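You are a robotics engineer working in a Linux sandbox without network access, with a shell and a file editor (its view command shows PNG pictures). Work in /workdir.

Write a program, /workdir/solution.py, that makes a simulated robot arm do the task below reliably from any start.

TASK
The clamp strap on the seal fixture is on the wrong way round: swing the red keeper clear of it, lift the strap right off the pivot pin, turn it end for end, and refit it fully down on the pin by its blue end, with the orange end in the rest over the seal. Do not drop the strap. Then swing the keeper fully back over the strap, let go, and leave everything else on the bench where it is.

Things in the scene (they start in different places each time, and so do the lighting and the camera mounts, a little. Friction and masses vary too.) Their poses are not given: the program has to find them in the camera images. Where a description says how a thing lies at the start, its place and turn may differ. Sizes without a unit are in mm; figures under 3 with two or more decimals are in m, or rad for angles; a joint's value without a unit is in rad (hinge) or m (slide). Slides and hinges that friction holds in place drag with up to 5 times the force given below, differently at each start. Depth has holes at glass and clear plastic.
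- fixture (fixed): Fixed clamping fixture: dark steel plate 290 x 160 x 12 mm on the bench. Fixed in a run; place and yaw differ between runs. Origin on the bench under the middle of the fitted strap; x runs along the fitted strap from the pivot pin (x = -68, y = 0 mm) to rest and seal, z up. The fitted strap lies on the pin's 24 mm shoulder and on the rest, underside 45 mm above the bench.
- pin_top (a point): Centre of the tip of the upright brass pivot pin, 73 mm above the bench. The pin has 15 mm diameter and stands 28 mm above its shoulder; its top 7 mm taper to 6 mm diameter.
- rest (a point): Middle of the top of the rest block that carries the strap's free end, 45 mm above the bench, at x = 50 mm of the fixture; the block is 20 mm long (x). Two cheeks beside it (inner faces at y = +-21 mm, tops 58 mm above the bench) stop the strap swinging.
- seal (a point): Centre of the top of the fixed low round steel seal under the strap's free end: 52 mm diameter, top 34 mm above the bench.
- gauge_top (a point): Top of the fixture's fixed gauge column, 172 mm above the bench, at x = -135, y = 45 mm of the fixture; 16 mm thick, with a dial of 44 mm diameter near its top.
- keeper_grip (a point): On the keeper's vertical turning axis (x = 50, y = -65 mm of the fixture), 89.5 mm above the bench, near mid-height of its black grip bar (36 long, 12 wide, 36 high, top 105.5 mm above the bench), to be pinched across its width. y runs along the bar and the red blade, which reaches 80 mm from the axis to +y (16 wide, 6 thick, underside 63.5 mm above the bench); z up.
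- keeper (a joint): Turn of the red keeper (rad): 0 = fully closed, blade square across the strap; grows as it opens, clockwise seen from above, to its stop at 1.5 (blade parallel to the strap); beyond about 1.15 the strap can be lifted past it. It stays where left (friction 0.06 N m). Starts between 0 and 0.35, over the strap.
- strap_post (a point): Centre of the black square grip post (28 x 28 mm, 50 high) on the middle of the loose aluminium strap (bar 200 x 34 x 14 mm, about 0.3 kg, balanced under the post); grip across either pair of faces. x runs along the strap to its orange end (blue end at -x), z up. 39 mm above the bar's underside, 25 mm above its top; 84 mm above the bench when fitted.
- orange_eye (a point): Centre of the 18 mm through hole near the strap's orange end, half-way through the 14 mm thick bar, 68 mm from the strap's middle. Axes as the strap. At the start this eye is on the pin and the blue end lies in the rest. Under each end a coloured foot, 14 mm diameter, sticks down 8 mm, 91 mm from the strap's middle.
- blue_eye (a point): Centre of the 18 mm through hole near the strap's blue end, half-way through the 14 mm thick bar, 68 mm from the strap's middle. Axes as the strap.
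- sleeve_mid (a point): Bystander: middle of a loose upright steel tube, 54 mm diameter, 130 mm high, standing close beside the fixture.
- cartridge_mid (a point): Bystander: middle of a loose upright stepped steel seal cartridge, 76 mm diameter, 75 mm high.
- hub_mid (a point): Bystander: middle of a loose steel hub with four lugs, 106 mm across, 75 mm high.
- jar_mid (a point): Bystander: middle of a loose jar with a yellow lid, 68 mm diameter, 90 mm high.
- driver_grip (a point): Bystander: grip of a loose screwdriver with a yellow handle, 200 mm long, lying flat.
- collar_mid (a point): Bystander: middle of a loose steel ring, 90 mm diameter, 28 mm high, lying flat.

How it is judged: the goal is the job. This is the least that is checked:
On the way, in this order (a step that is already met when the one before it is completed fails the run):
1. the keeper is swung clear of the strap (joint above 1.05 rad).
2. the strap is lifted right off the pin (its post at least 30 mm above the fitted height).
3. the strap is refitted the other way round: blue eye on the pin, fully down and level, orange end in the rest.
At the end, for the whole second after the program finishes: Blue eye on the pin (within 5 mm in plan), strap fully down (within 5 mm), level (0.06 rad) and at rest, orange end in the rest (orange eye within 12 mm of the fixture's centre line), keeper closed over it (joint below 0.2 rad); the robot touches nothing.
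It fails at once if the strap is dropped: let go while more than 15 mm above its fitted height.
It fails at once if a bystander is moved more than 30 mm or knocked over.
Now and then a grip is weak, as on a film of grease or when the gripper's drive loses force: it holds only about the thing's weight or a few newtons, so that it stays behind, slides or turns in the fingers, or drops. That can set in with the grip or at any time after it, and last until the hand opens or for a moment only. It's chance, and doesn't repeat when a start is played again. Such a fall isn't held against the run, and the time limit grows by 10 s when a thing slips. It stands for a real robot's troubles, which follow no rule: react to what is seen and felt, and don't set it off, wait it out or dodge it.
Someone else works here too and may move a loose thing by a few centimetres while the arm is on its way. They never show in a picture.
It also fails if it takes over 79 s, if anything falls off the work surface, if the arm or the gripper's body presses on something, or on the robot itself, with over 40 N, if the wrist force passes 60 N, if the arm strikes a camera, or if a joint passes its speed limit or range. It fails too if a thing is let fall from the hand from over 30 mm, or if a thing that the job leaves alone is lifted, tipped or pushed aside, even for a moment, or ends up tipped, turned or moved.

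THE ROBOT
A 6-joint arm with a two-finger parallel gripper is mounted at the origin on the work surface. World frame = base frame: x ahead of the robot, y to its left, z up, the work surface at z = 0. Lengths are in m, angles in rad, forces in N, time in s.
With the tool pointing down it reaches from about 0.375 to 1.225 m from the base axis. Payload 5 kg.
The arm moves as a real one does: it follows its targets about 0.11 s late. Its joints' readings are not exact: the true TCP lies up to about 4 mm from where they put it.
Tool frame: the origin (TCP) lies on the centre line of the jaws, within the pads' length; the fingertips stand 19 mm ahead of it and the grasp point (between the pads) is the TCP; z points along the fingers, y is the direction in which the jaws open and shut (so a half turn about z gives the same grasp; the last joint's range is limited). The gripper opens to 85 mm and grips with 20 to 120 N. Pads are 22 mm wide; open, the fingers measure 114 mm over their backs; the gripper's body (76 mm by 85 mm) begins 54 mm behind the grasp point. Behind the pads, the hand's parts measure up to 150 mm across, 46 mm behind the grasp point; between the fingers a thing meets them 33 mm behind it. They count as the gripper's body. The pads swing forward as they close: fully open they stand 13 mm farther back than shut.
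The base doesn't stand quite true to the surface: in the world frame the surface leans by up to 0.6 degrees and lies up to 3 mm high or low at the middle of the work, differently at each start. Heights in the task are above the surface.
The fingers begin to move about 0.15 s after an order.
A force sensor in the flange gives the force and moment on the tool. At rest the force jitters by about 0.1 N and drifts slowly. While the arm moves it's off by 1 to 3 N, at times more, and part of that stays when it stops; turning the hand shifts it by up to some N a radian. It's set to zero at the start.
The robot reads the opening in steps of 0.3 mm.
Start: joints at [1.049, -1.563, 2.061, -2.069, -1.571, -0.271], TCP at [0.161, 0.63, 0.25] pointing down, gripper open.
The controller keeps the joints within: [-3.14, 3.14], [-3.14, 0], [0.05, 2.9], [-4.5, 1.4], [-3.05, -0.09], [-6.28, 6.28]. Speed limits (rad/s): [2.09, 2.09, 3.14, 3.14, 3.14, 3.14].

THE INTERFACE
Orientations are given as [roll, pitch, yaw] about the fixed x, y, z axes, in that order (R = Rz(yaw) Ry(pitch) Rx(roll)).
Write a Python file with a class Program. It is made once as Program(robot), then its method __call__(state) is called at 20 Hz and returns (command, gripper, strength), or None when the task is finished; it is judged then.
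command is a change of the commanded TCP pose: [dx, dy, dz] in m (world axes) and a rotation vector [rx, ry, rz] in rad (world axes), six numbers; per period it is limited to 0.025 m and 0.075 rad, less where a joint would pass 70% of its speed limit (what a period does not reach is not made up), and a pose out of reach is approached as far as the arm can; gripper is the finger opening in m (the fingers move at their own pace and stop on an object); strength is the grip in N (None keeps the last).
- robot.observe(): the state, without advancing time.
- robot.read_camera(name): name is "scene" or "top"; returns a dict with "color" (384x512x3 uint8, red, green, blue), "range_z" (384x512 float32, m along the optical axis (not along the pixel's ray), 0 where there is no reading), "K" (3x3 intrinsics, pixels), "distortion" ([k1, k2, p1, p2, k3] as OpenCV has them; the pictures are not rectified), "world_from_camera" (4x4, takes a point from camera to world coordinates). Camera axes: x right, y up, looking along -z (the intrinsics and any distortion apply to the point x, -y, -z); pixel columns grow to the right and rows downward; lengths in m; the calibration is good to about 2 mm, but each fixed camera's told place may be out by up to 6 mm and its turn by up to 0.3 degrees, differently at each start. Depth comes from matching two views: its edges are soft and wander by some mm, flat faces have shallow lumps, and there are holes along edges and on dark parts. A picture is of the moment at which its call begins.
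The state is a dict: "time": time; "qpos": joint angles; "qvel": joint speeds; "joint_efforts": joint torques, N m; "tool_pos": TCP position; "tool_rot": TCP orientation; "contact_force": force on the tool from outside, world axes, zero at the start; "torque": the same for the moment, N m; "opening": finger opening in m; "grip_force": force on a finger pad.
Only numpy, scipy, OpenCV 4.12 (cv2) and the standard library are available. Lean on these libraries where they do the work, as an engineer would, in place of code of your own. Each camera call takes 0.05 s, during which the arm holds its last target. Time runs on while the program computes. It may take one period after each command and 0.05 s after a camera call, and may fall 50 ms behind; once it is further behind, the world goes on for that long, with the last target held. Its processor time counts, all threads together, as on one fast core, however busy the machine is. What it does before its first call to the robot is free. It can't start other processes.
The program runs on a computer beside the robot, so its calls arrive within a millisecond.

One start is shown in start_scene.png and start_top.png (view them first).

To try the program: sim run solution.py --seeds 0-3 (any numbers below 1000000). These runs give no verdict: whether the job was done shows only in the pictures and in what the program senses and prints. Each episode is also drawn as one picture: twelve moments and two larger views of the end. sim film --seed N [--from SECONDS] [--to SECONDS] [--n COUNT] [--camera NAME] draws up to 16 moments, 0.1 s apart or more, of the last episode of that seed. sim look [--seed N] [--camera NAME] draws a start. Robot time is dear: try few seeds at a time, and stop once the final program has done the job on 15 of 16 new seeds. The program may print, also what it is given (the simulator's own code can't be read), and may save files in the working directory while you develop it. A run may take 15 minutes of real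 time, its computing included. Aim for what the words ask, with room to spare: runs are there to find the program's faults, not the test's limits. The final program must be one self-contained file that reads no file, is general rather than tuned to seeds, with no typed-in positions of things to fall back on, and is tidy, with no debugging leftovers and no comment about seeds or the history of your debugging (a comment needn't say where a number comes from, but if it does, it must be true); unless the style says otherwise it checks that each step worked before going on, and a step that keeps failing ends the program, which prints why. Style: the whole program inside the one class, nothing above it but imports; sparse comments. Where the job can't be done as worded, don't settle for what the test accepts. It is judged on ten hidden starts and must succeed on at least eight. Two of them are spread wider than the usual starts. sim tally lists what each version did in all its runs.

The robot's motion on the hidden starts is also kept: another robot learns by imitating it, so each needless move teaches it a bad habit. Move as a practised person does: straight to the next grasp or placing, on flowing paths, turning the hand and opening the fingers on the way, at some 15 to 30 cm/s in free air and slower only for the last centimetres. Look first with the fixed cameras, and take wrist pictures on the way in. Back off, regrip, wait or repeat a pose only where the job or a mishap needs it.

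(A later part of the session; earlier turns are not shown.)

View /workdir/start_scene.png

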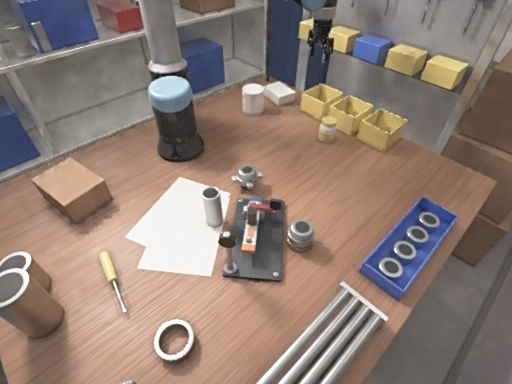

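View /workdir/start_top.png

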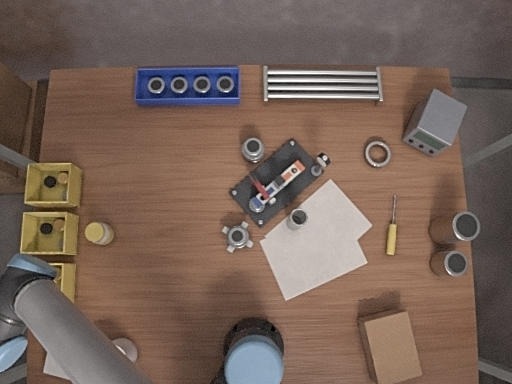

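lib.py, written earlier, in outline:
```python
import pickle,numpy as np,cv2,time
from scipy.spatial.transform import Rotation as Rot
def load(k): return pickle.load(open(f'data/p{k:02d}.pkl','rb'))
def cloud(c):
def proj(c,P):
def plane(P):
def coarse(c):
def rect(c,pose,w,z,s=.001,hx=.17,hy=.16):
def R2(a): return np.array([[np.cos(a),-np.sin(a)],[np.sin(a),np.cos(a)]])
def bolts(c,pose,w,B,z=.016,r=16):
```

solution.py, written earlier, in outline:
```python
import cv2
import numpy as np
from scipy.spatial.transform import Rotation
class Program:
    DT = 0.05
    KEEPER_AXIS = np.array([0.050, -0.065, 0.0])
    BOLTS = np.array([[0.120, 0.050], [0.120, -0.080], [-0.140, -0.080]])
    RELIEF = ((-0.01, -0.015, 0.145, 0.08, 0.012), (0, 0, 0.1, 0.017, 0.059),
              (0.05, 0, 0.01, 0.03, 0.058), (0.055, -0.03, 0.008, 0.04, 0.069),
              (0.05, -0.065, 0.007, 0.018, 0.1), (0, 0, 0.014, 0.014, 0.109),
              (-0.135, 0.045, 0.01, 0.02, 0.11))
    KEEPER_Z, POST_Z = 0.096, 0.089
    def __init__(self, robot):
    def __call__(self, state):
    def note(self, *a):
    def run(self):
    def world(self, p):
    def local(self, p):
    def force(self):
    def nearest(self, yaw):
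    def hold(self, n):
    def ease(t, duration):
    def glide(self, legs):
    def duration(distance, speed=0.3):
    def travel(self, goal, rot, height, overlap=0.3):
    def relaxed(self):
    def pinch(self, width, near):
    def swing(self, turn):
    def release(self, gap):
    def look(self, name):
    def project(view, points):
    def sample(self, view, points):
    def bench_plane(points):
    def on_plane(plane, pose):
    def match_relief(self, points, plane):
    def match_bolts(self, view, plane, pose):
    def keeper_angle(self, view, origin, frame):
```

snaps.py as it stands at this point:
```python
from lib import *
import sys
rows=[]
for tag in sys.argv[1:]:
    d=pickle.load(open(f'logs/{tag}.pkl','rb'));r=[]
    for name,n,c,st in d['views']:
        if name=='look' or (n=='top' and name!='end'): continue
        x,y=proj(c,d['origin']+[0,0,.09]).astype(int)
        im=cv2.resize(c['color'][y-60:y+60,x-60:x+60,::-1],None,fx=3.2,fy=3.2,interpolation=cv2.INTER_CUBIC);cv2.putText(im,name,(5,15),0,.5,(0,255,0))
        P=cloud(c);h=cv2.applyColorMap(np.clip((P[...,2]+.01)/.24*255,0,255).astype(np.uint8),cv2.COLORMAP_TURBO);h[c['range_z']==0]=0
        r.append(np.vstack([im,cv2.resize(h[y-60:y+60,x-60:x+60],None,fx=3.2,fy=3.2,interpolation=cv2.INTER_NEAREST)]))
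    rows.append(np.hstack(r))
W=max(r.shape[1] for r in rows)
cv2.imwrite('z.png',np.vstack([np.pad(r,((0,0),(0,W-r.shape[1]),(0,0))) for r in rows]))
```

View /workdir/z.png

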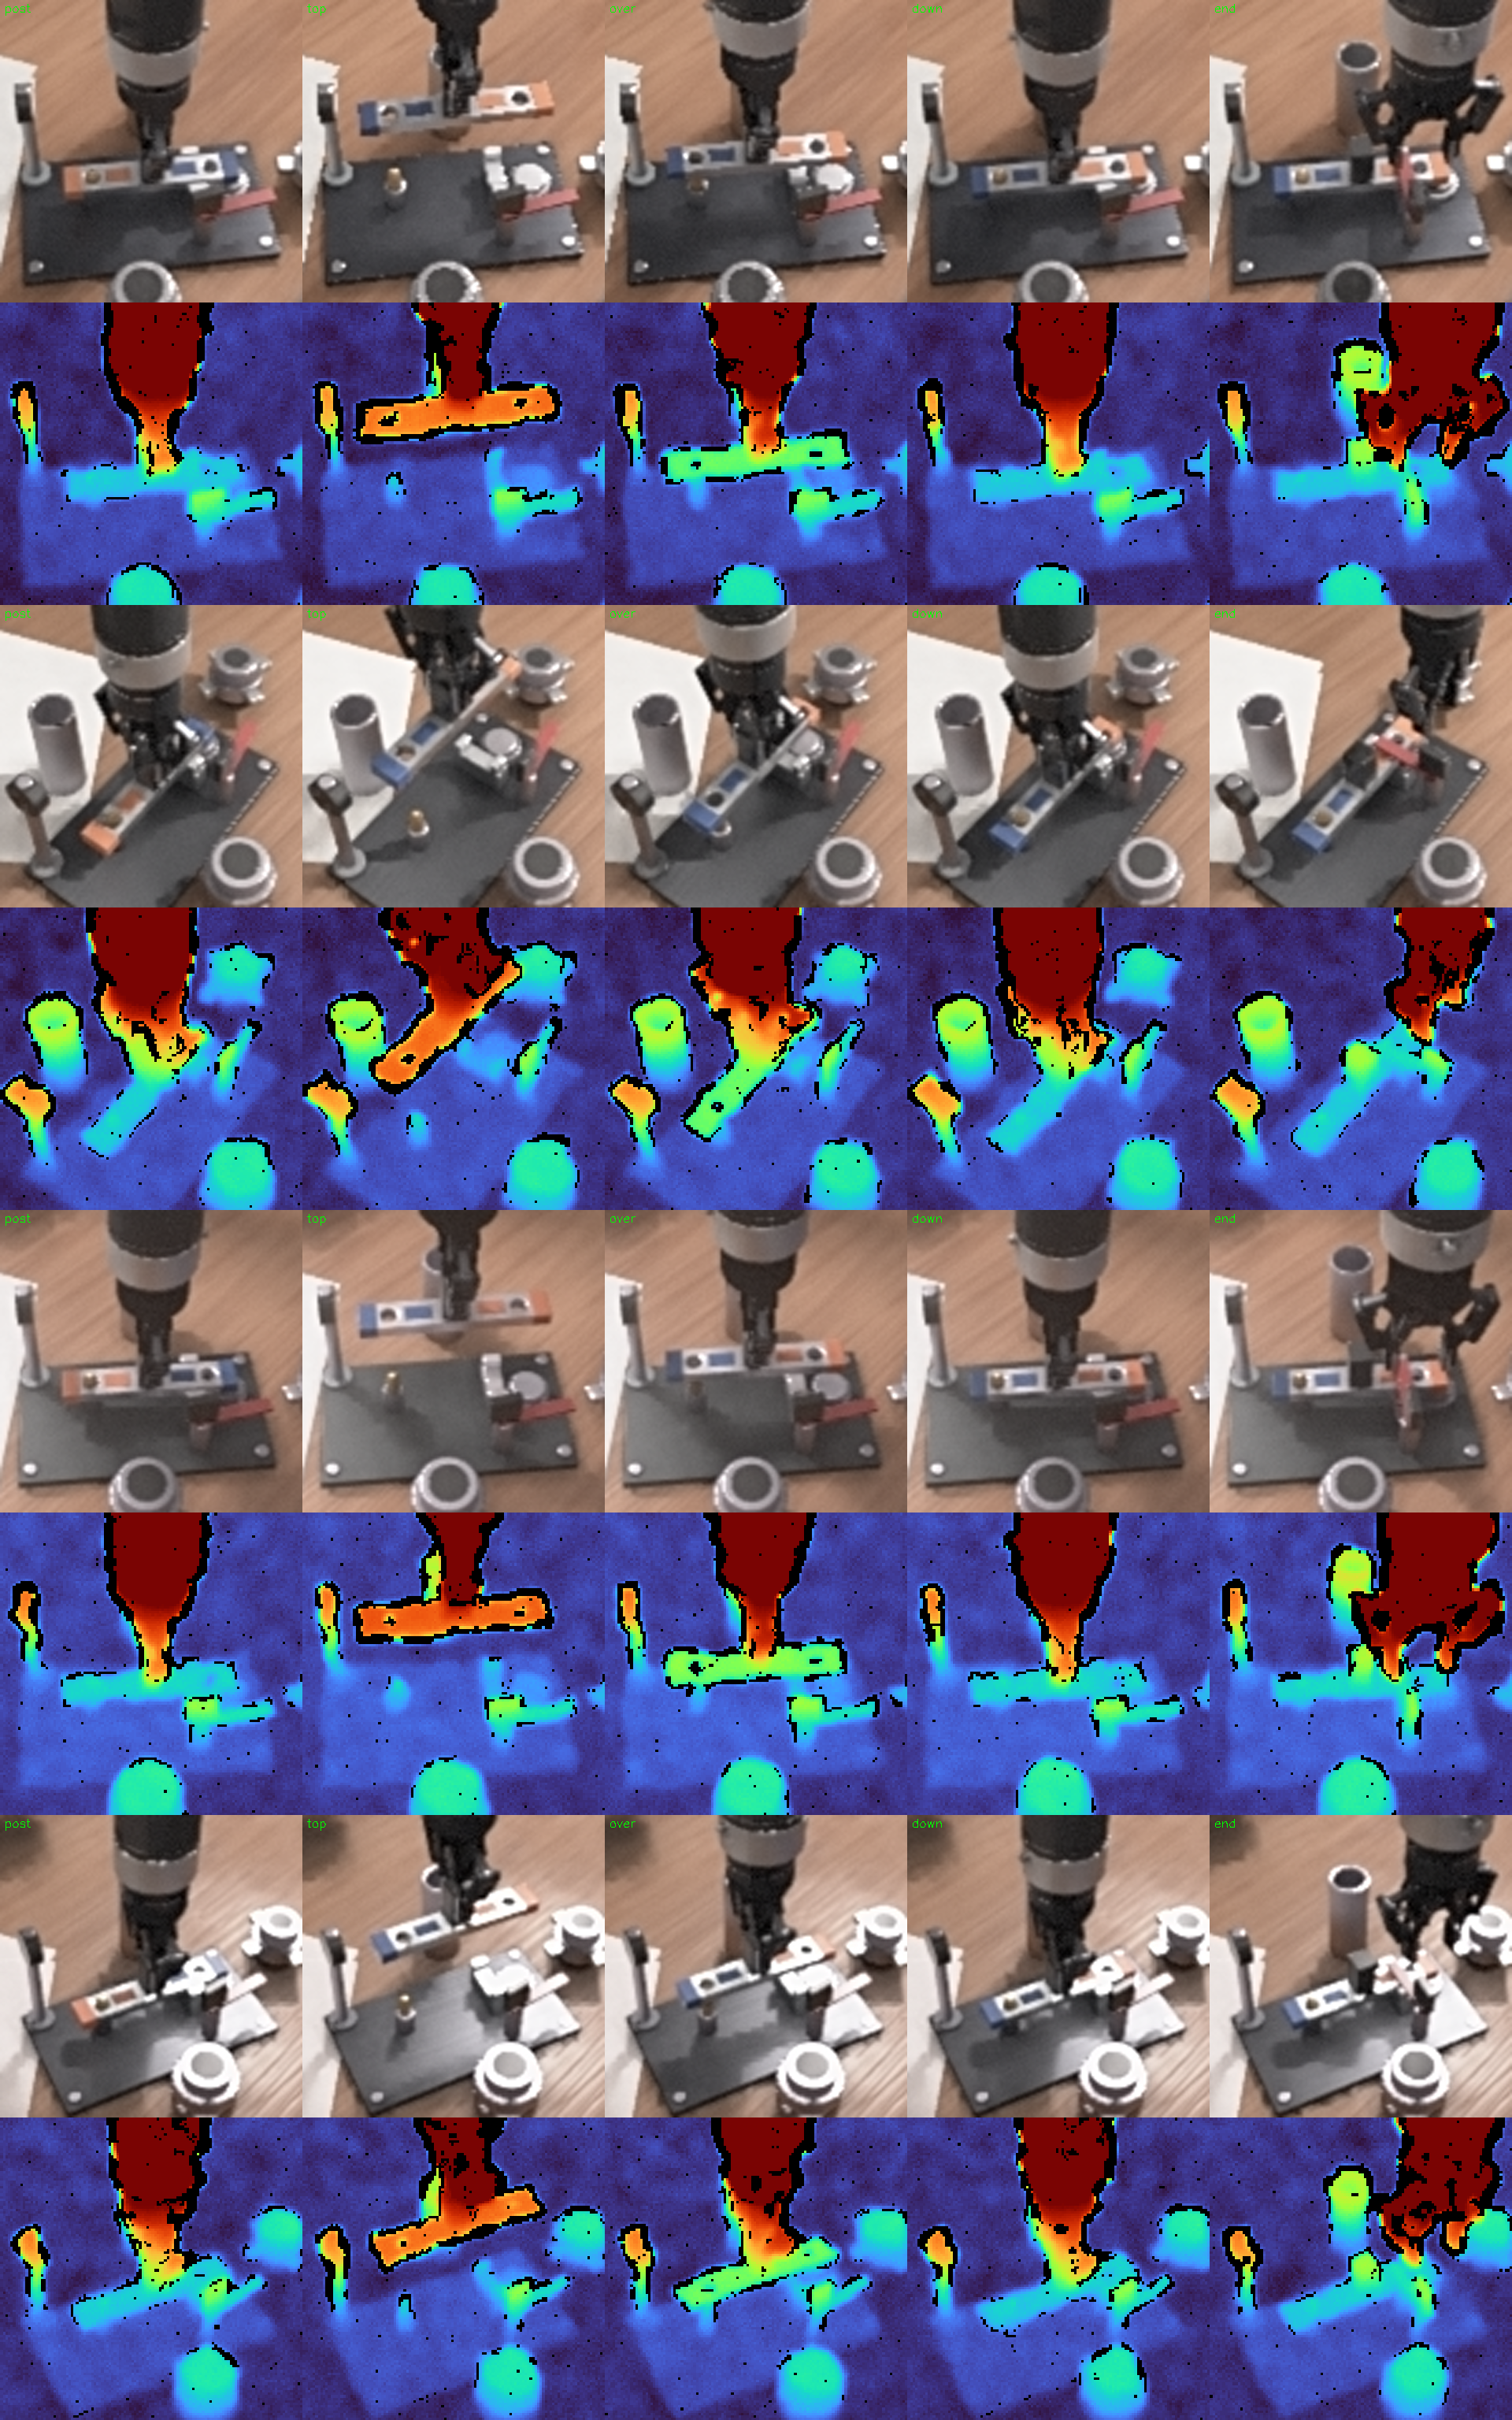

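```bash
cd /workdir; cat > solution.py <<'E'
import cv2
import numpy as np
from scipy.spatial import cKDTree
from scipy.spatial.transform import Rotation


class Program:
    """Turns the clamp strap end for end. The cameras find the fixture, the keeper's axis fixes it by touch.

    Poses are 4x4 matrices. Strap poses are those of the post's centre, in the fixture frame.
    """

    DT = 0.05
    KEEPER_AXIS = np.array([0.050, -0.065, 0.0])
    KEEPER_OPEN, KEEPER_GRIP_Z = 1.42, 0.096
    BAR_WIDTH, POST_WIDTH = 0.0117, 0.0277
    POST_Z, PIN_LENGTH, CARRY_Z = 0.084, 0.028, 0.202
    EYES = np.array([[-0.068, 0, -0.032], [0.068, 0, -0.032]])
    BOLTS = np.array([[0.120, 0.050], [0.120, -0.080], [-0.140, -0.080]])
    # Fixture seen from above: centre x, y, half sizes x, y, height.
    RELIEF = ((-0.01, -0.015, 0.145, 0.08, 0.012), (0, 0, 0.1, 0.017, 0.059),
              (0.05, 0, 0.01, 0.03, 0.058), (0.055, -0.03, 0.008, 0.04, 0.069),
              (0.05, -0.065, 0.007, 0.018, 0.1), (0, 0, 0.014, 0.014, 0.109),
              (-0.135, 0.045, 0.01, 0.02, 0.11))
    # Boxes as centre and half sizes.
    STRAP = (((0, 0, -0.032), (0.1, 0.017, 0.007)), ((0, 0, 0), (0.014, 0.014, 0.025)))
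    HAND = (((0, 0.031, -0.007), (0.012, 0.008, 0.024)), ((0, -0.031, -0.007), (0.012, 0.008, 0.024)),
            ((0, 0, -0.06), (0.019, 0.068, 0.027)), ((0, 0, -0.14), (0.039, 0.043, 0.086)),
            ((0, 0, -0.3), (0.06, 0.06, 0.08)))

    def __init__(self, robot):
        self.robot = robot
        self.rng = np.random.default_rng(0)
        self.rays, self.seen = {}, {}
        self.skin = self.strap_skin()
        self.fitted = self.pose([0, 0, self.POST_Z])
        self.reversed = self.pose([0, 0, self.POST_Z], [0, 0, np.pi])
        self.gap, self.strength = 0.085, 20.0
        self.target = None
        self.script = self.run()

    def __call__(self, state):
        self.state = state
        if self.target is None:
            self.target = self.hand()
        try:
            step = next(self.script)
        except StopIteration:
            return None
        except RuntimeError as why:
            print("Stopped:", why)
            return None
        self.target = self.moved(self.target, step)
        return step, self.gap, self.strength

    def note(self, *a):
        pass

    # ---- the job

    def run(self):
        self.survey()
        yield from self.turn_keeper(self.KEEPER_OPEN, 0.215)
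        yield from self.refit_strap()
        yield from self.turn_keeper(0.0, 0.145)
        yield from self.glide([(0, 0.6, self.up * 0.07, 0)])
        yield from self.hold(2)
        self.note("end")

    def turn_keeper(self, goal, height):
        self.gap = 0.044
        grasp = self.pose(self.KEEPER_AXIS + [0, 0, self.KEEPER_GRIP_Z], [0, 0, np.pi / 2 - self.keeper])
        yield from self.travel(self.nearer(self.fixture @ grasp @ self.pose(turn=[np.pi, 0, 0])), height)
        for _ in range(4):
            if (yield from self.pinch(self.BAR_WIDTH, 0.018 if self.touched else 0.034)):
                if (yield from self.swing(goal)):
                    yield from self.release(0.048)
                    return
            print("The keeper did not follow; gripping it again.")
            yield from self.release(0.036)
        raise RuntimeError("the keeper cannot be turned")

    def refit_strap(self):
        strap = self.reversed
        grasp, height = self.post_grasp(0, 0), 0.145
        for _ in range(5):
            self.gap = 0.048
            yield from self.travel(self.nearer(self.fixture @ strap @ grasp), height)
            if (yield from self.pinch(self.POST_WIDTH, 0.034)):
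                self.strength = 25.0
                self.held = np.linalg.inv(self.target) @ self.fixture @ strap
                self.held[1, 3] = 0
                self.note("post")
                if (yield from self.carry_and_seat()):
                    yield from self.release(0.046)
                    return
            raise RuntimeError("lost")

    def carry_and_seat(self):
        for _ in range(4):
            over = self.holding(self.pose([0, 0, self.CARRY_Z]))
            if not (yield from self.carry(over)):
                return False
            self.note("top")
            if (yield from self.lower()):
                self.note("down")
                return True
        raise RuntimeError("the strap will not go down on the pin")

    # ---- poses

    @staticmethod
    def pose(at=(0, 0, 0), turn=(0, 0, 0)):
        at, turn = np.broadcast_arrays(np.array(at, float), np.array(turn, float))
        matrix = np.tile(np.eye(4), at.shape[:-1] + (1, 1))
        matrix[..., :3, :3], matrix[..., :3, 3] = Rotation.from_rotvec(turn.copy()).as_matrix(), at
        return matrix

    @staticmethod
    def apply(pose, points):
        return points @ np.swapaxes(pose[..., :3, :3], -1, -2) + pose[..., None, :3, 3]

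    def strap_skin(self):
        """Points on the strap's faces, their normals, tint (blue -1, orange 1) and shade (dark -1, bright 1)."""
        points, normals = [], []
        for (centre, half), pitch in zip(self.STRAP, (0.0056, 0.009)):
            counts = np.round(2 * np.array(half) / pitch)
            ticks = [((np.arange(n) + 0.5) * 2 / n - 1) * h for n, h in zip(counts, half)]
            for normal in np.vstack([np.eye(3), -np.eye(3)]):
                axes = [[n * h] if n else t for n, h, t in zip(normal, half, ticks)]
                face = np.stack(np.meshgrid(*axes), -1).reshape(-1, 3) + centre
                face = face[(abs(face[:, :2]).max(1) > 0.014) | (abs(face[:, 2] + 0.025) > 1e-4)]
                points.append(face)
                normals.append(np.tile(normal, (len(face), 1)))
        points, normals = np.vstack(points), np.vstack(normals)
        x, y, z = abs(points[:, 0]), abs(points[:, 1]), points[:, 2]
        painted = (x > 0.081) | ((normals[:, 2] > 0) & (abs(x - 0.039) < 0.015) & (y < 0.009))
        dark = (z > -0.0249) | (np.hypot(x - 0.068, y) < 0.009)
        bright = ~dark & ~painted & (normals[:, 2] > 0)
        return [a.astype(np.float32) for a in (points, normals, painted * np.sign(points[:, 0]), bright * 1.0 - dark)]

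    def look(self, name):
        view = self.robot.read_camera(name)
        view["name"] = name
        return view

    @staticmethod
    def pixels(view, p):
        n = p[..., :2] / p[..., 2:] * np.float32([-1, 1])
        n = n * (1 + float(view["distortion"][0]) * (n[..., :1] ** 2 + n[..., 1:] ** 2))
        K = np.float32(view["K"])
        return np.float32(n * K.diagonal()[:2] + K[:2, 2])

    @staticmethod
    def cues(view):
        if "cues" not in view:
            rgb = view["color"].astype(np.float32)
            grey = (rgb[..., 0] + rgb[..., 1] + rgb[..., 2]) / 3 + 20
            warmth = (rgb[..., 0] - rgb[..., 2]) / grey - 0.06
            tint = np.clip(np.maximum(warmth / 0.55, 0) + np.minimum(warmth / 0.35, 0), -1, 1)
            shade = np.clip((grey / cv2.blur(grey, (9, 9)) - 1) / 0.25, -1, 1)
            view["cues"] = cv2.merge([tint, shade])
        return view["cues"]

    def agreement(self, views, poses, every=1):
        """How well each strap pose explains the depth and the colours in the views."""
        points, normals, tint, shade = (a[::every] for a in self.skin)
        total = weights = 0
        for view in views:
            to_camera = np.float32(np.linalg.inv(view["world_from_camera"]) @ self.seen[view["name"]] @ poses)
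            p = self.apply(to_camera, points)
            eye = -np.einsum("nij,ni->nj", to_camera[:, :3, :3], to_camera[:, :3, 3])
            weight = np.maximum(eye @ normals.T, 0) / np.linalg.norm(eye, axis=1)[:, None]
            uv = self.pixels(view, p)
            depth = cv2.remap(view["range_z"], uv, None, cv2.INTER_NEAREST)
            cue = cv2.remap(self.cues(view), uv, None, cv2.INTER_LINEAR)
            behind = (depth + p[..., 2]) / np.float32(0.007)
            near = 1 / (1 + behind ** 2)
            colour = 0.5 + 0.5 * abs(tint) - abs(cue[..., 0] - tint) * 1.2 + 0.5 * shade * cue[..., 1]
            score = np.where(behind > 0, 1.5 * near - 0.5, near) + colour / (1 + (behind / 2) ** 2)
            total += (weight * np.where(depth > 0, score, 0.6 * colour)).sum(1)
            weights += weight.sum(1)
        return total / weights

    def refine(self, views, pose, axes, spread, rounds=6, count=100, every=1):
        """Cross-entropy search about a strap pose, with shifts and turns in the frame `axes`."""
        rest, mean, cov = np.linalg.inv(axes) @ pose, np.zeros(6), np.diag(np.square(spread))
        for _ in range(rounds):
            trials = np.vstack([mean, self.rng.multivariate_normal(mean, cov, count, check_valid="ignore")])
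            scores = self.agreement(views, axes @ self.pose(trials[:, :3], trials[:, 3:]) @ rest, every)
            elite = trials[np.argsort(scores)[-count // 7:]]
            mean, cov = elite.mean(0), 0.15 * cov + np.cov(elite.T)
        best = axes @ self.pose(mean[:3], mean[3:]) @ rest
        return best, self.agreement(views, best[None])[0]
E
cat > t1.py <<'E'
from lib import *
from solution import Program
import glob
P=Program(None);print(len(P.skin[0]))
def T(o,f): m=np.eye(4);m[:3,:3]=f.as_matrix();m[:3,3]=o;return m
for tag in '17228 44607 32034 59000 25069 41869'.split():
    d=pickle.load(open(f'logs/{tag}.pkl','rb'));P.seen={n:T(*d['seen'][n]) for n in d['seen']};F=T(d['origin'],d['frame'])
    held=None
    for name,n,c,st in d['views']:
        if n!='scene' or name in('look','end'): continue
        c['name']=n;H=np.linalg.inv(F)@T(st['tool_pos'],Rot.from_euler('xyz',st['tool_rot']))
        if name=='post': held=np.linalg.inv(H)@P.reversed
        S=H@held;out=''
        for pert in ([0,0,0,0],[0,.02,0,0],[.003,.01,.2,0]):
            S0=H@P.pose([pert[0],0,-pert[1]],[0,pert[2],0])@held
            t=time.time();b,sc=P.refine([c],S0,H,[.003,0,.015,0,.15,0],rounds=6,count=80,every=1);t=time.time()-t
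            e=np.linalg.inv(S)@b;out+=' | %5.1f %5.1f %6.3f %.2f'%(e[0,3]*1e3,e[2,3]*1e3,Rot.from_matrix(e[:3,:3]).as_rotvec()[1],sc)
        b,sc=P.refine([c],S,S,[.004,.004,.004,.05,.05,.05],rounds=8);e=np.linalg.inv(S)@b
        print(tag,'%5s'%name,'%.2f'%P.agreement([c],S[None])[0],out,'t%.3f'%t,np.round(e[:3,3]*1e3,1),Rot.from_matrix(e[:3,:3]).as_rotvec().round(2),'%.2f'%sc, 'at seat %.2f %.2f'%tuple(P.agreement([c],np.array([P.fitted,P.reversed]))))
E
OMP_NUM_THREADS=1 python3 t1.py
```

```text
657
44607  post 0.58  |  -1.3   1.2 -0.001 0.61 |  -1.5   1.2  0.001 0.62 |  -1.7   1.2  0.007 0.62 t0.049 [-1.4  0.8  1.1] [-0.03  0.    0.  ] 0.63 at seat 0.36 0.58
44607   top 0.55  |   2.7  -1.0  0.010 0.60 |   2.4  -1.0  0.014 0.60 |   2.8  -0.4 -0.003 0.60 t0.051 [ 3.1 -0.4 -1. ] [-0.05  0.01 -0.02] 0.63 at seat -0.08 -0.09
44607  over 0.52  |   3.1  -0.0 -0.020 0.60 |   3.2  -0.1 -0.018 0.61 |   3.6  -0.4 -0.013 0.61 t0.050 [ 2.8 -0.3  0.2] [-0.03 -0.02 -0.04] 0.64 at seat 0.06 0.04
32034  post 0.85  |   1.4  -1.7  0.001 0.91 |   0.6  -1.8  0.001 0.91 |   0.3  -1.7  0.005 0.91 t0.050 [ 1.8 -0.5 -2.1] [-0.01  0.01 -0.01] 0.92 at seat 0.48 0.85
32034   top 0.66  |  -1.2  -2.8 -0.023 0.72 |  -1.0  -2.7 -0.020 0.72 |  -1.3  -2.7 -0.021 0.72 t0.050 [-1.3  4.9 -3.2] [-0.09 -0.01 -0.02] 0.76 at seat -0.38 -0.37
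32034  over 0.72  |   0.2  -2.7 -0.004 0.77 |   0.1  -2.8 -0.006 0.77 |  -0.0  -2.8 -0.003 0.79 t0.044 [-0.8  5.  -4. ] [-0.07  0.   -0.01] 0.81 at seat -0.08 -0.11
32034  down 0.94  |  -1.1  -1.7 -0.006 0.96 |  -1.3  -1.8 -0.000 0.97 |  -1.1  -2.0 -0.001 0.97 t0.049 [ 0.2  0.7 -1.9] [-0.   -0.   -0.02] 0.98 at seat 0.92 0.53
59000  post 0.67  |  -2.6  -2.6 -0.024 0.71 |  -2.0  -2.2 -0.017 0.70 |  -2.7  -2.6 -0.023 0.70 t0.048 [-2.5 -0.7 -2.4] [-0.   -0.02 -0.02] 0.72 at seat 0.35 0.67
59000   top 0.51  |   3.0  -2.1  0.017 0.56 |   3.6  -2.3  0.013 0.56 |   3.6  -1.9  0.012 0.57 t0.049 [ 4.8  1.2 -1.4] [ 0.09 -0.    0.01] 0.60 at seat -0.34 -0.34
59000  over 0.52  |   3.0  -2.4  0.004 0.61 |   2.7  -1.7  0.004 0.61 |   3.4  -2.2  0.009 0.61 t0.056 [ 3.7  1.4 -2.8] [ 0.01 -0.   -0.01] 0.64 at seat -0.05 -0.08
59000  down 0.63  |   3.8  -2.4  0.028 0.71 |   4.1  -2.5  0.027 0.71 |   3.9  -2.3  0.027 0.70 t0.053 [ 3.8  0.2 -2.5] [0.01 0.03 0.  ] 0.71 at seat 0.63 0.26
25069  post 0.84  |  -2.3  -1.3 -0.009 0.90 |  -1.8  -1.6 -0.006 0.91 |  -2.2  -1.3 -0.008 0.91 t0.044 [-1.7 -3.4 -2.3] [ 0.06  0.   -0.02] 0.95 at seat 0.47 0.84
25069   top 0.72  |   0.6  -0.9  0.008 0.74 |   1.1  -0.6  0.009 0.73 |  -0.3  -0.3  0.007 0.72 t0.045 [ 2.6  7.3 -1.3] [-0.15  0.03 -0.01] 0.78 at seat -0.36 -0.35
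25069  over 0.73  |   1.6  -1.3  0.008 0.78 |   2.0  -1.4  0.008 0.79 |   2.0  -1.4  0.007 0.79 t0.045 [ 2.7  1.7 -3.1] [ 0.01  0.02 -0.  ] 0.84 at seat -0.09 -0.11
25069  down 0.86  |   1.4  -2.2  0.006 0.93 |   1.2  -2.0  0.008 0.93 |   1.2  -1.9  0.010 0.93 t0.049 [ 1.3  2.8 -3. ] [-0.02  0.01 -0.01] 0.99 at seat 0.85 0.48
41869  post 0.78  |  -1.1  -0.9 -0.003 0.80 |  -1.6  -0.9 -0.009 0.80 |  -1.5  -0.9 -0.006 0.80 t0.053 [-0.9 -2.1 -1.1] [ 0.03  0.01 -0.03] 0.85 at seat 0.54 0.78
41869   top 0.53  |   2.8  -2.0  0.016 0.61 |   2.9  -1.6  0.017 0.61 |   2.6  -2.4  0.011 0.60 t0.052 [ 2.3  3.9 -2.4] [-0.    0.01 -0.01] 0.66 at seat -0.35 -0.34
41869  over 0.60  |   3.6  -1.7  0.004 0.65 |   3.6  -1.6  0.001 0.65 |   3.7  -1.6  0.007 0.65 t0.053 [ 3.3  4.4 -1.4] [-0.04 -0.01  0.01] 0.69 at seat -0.06 -0.07
41869  down 0.73  |   3.3  -1.1 -0.009 0.81 |   3.7  -1.2 -0.008 0.81 |   3.2  -1.2 -0.010 0.81 t0.053 [ 3.1  2.7 -1.6] [-0.05 -0.01 -0.02] 0.81 at seat 0.75 0.49
```

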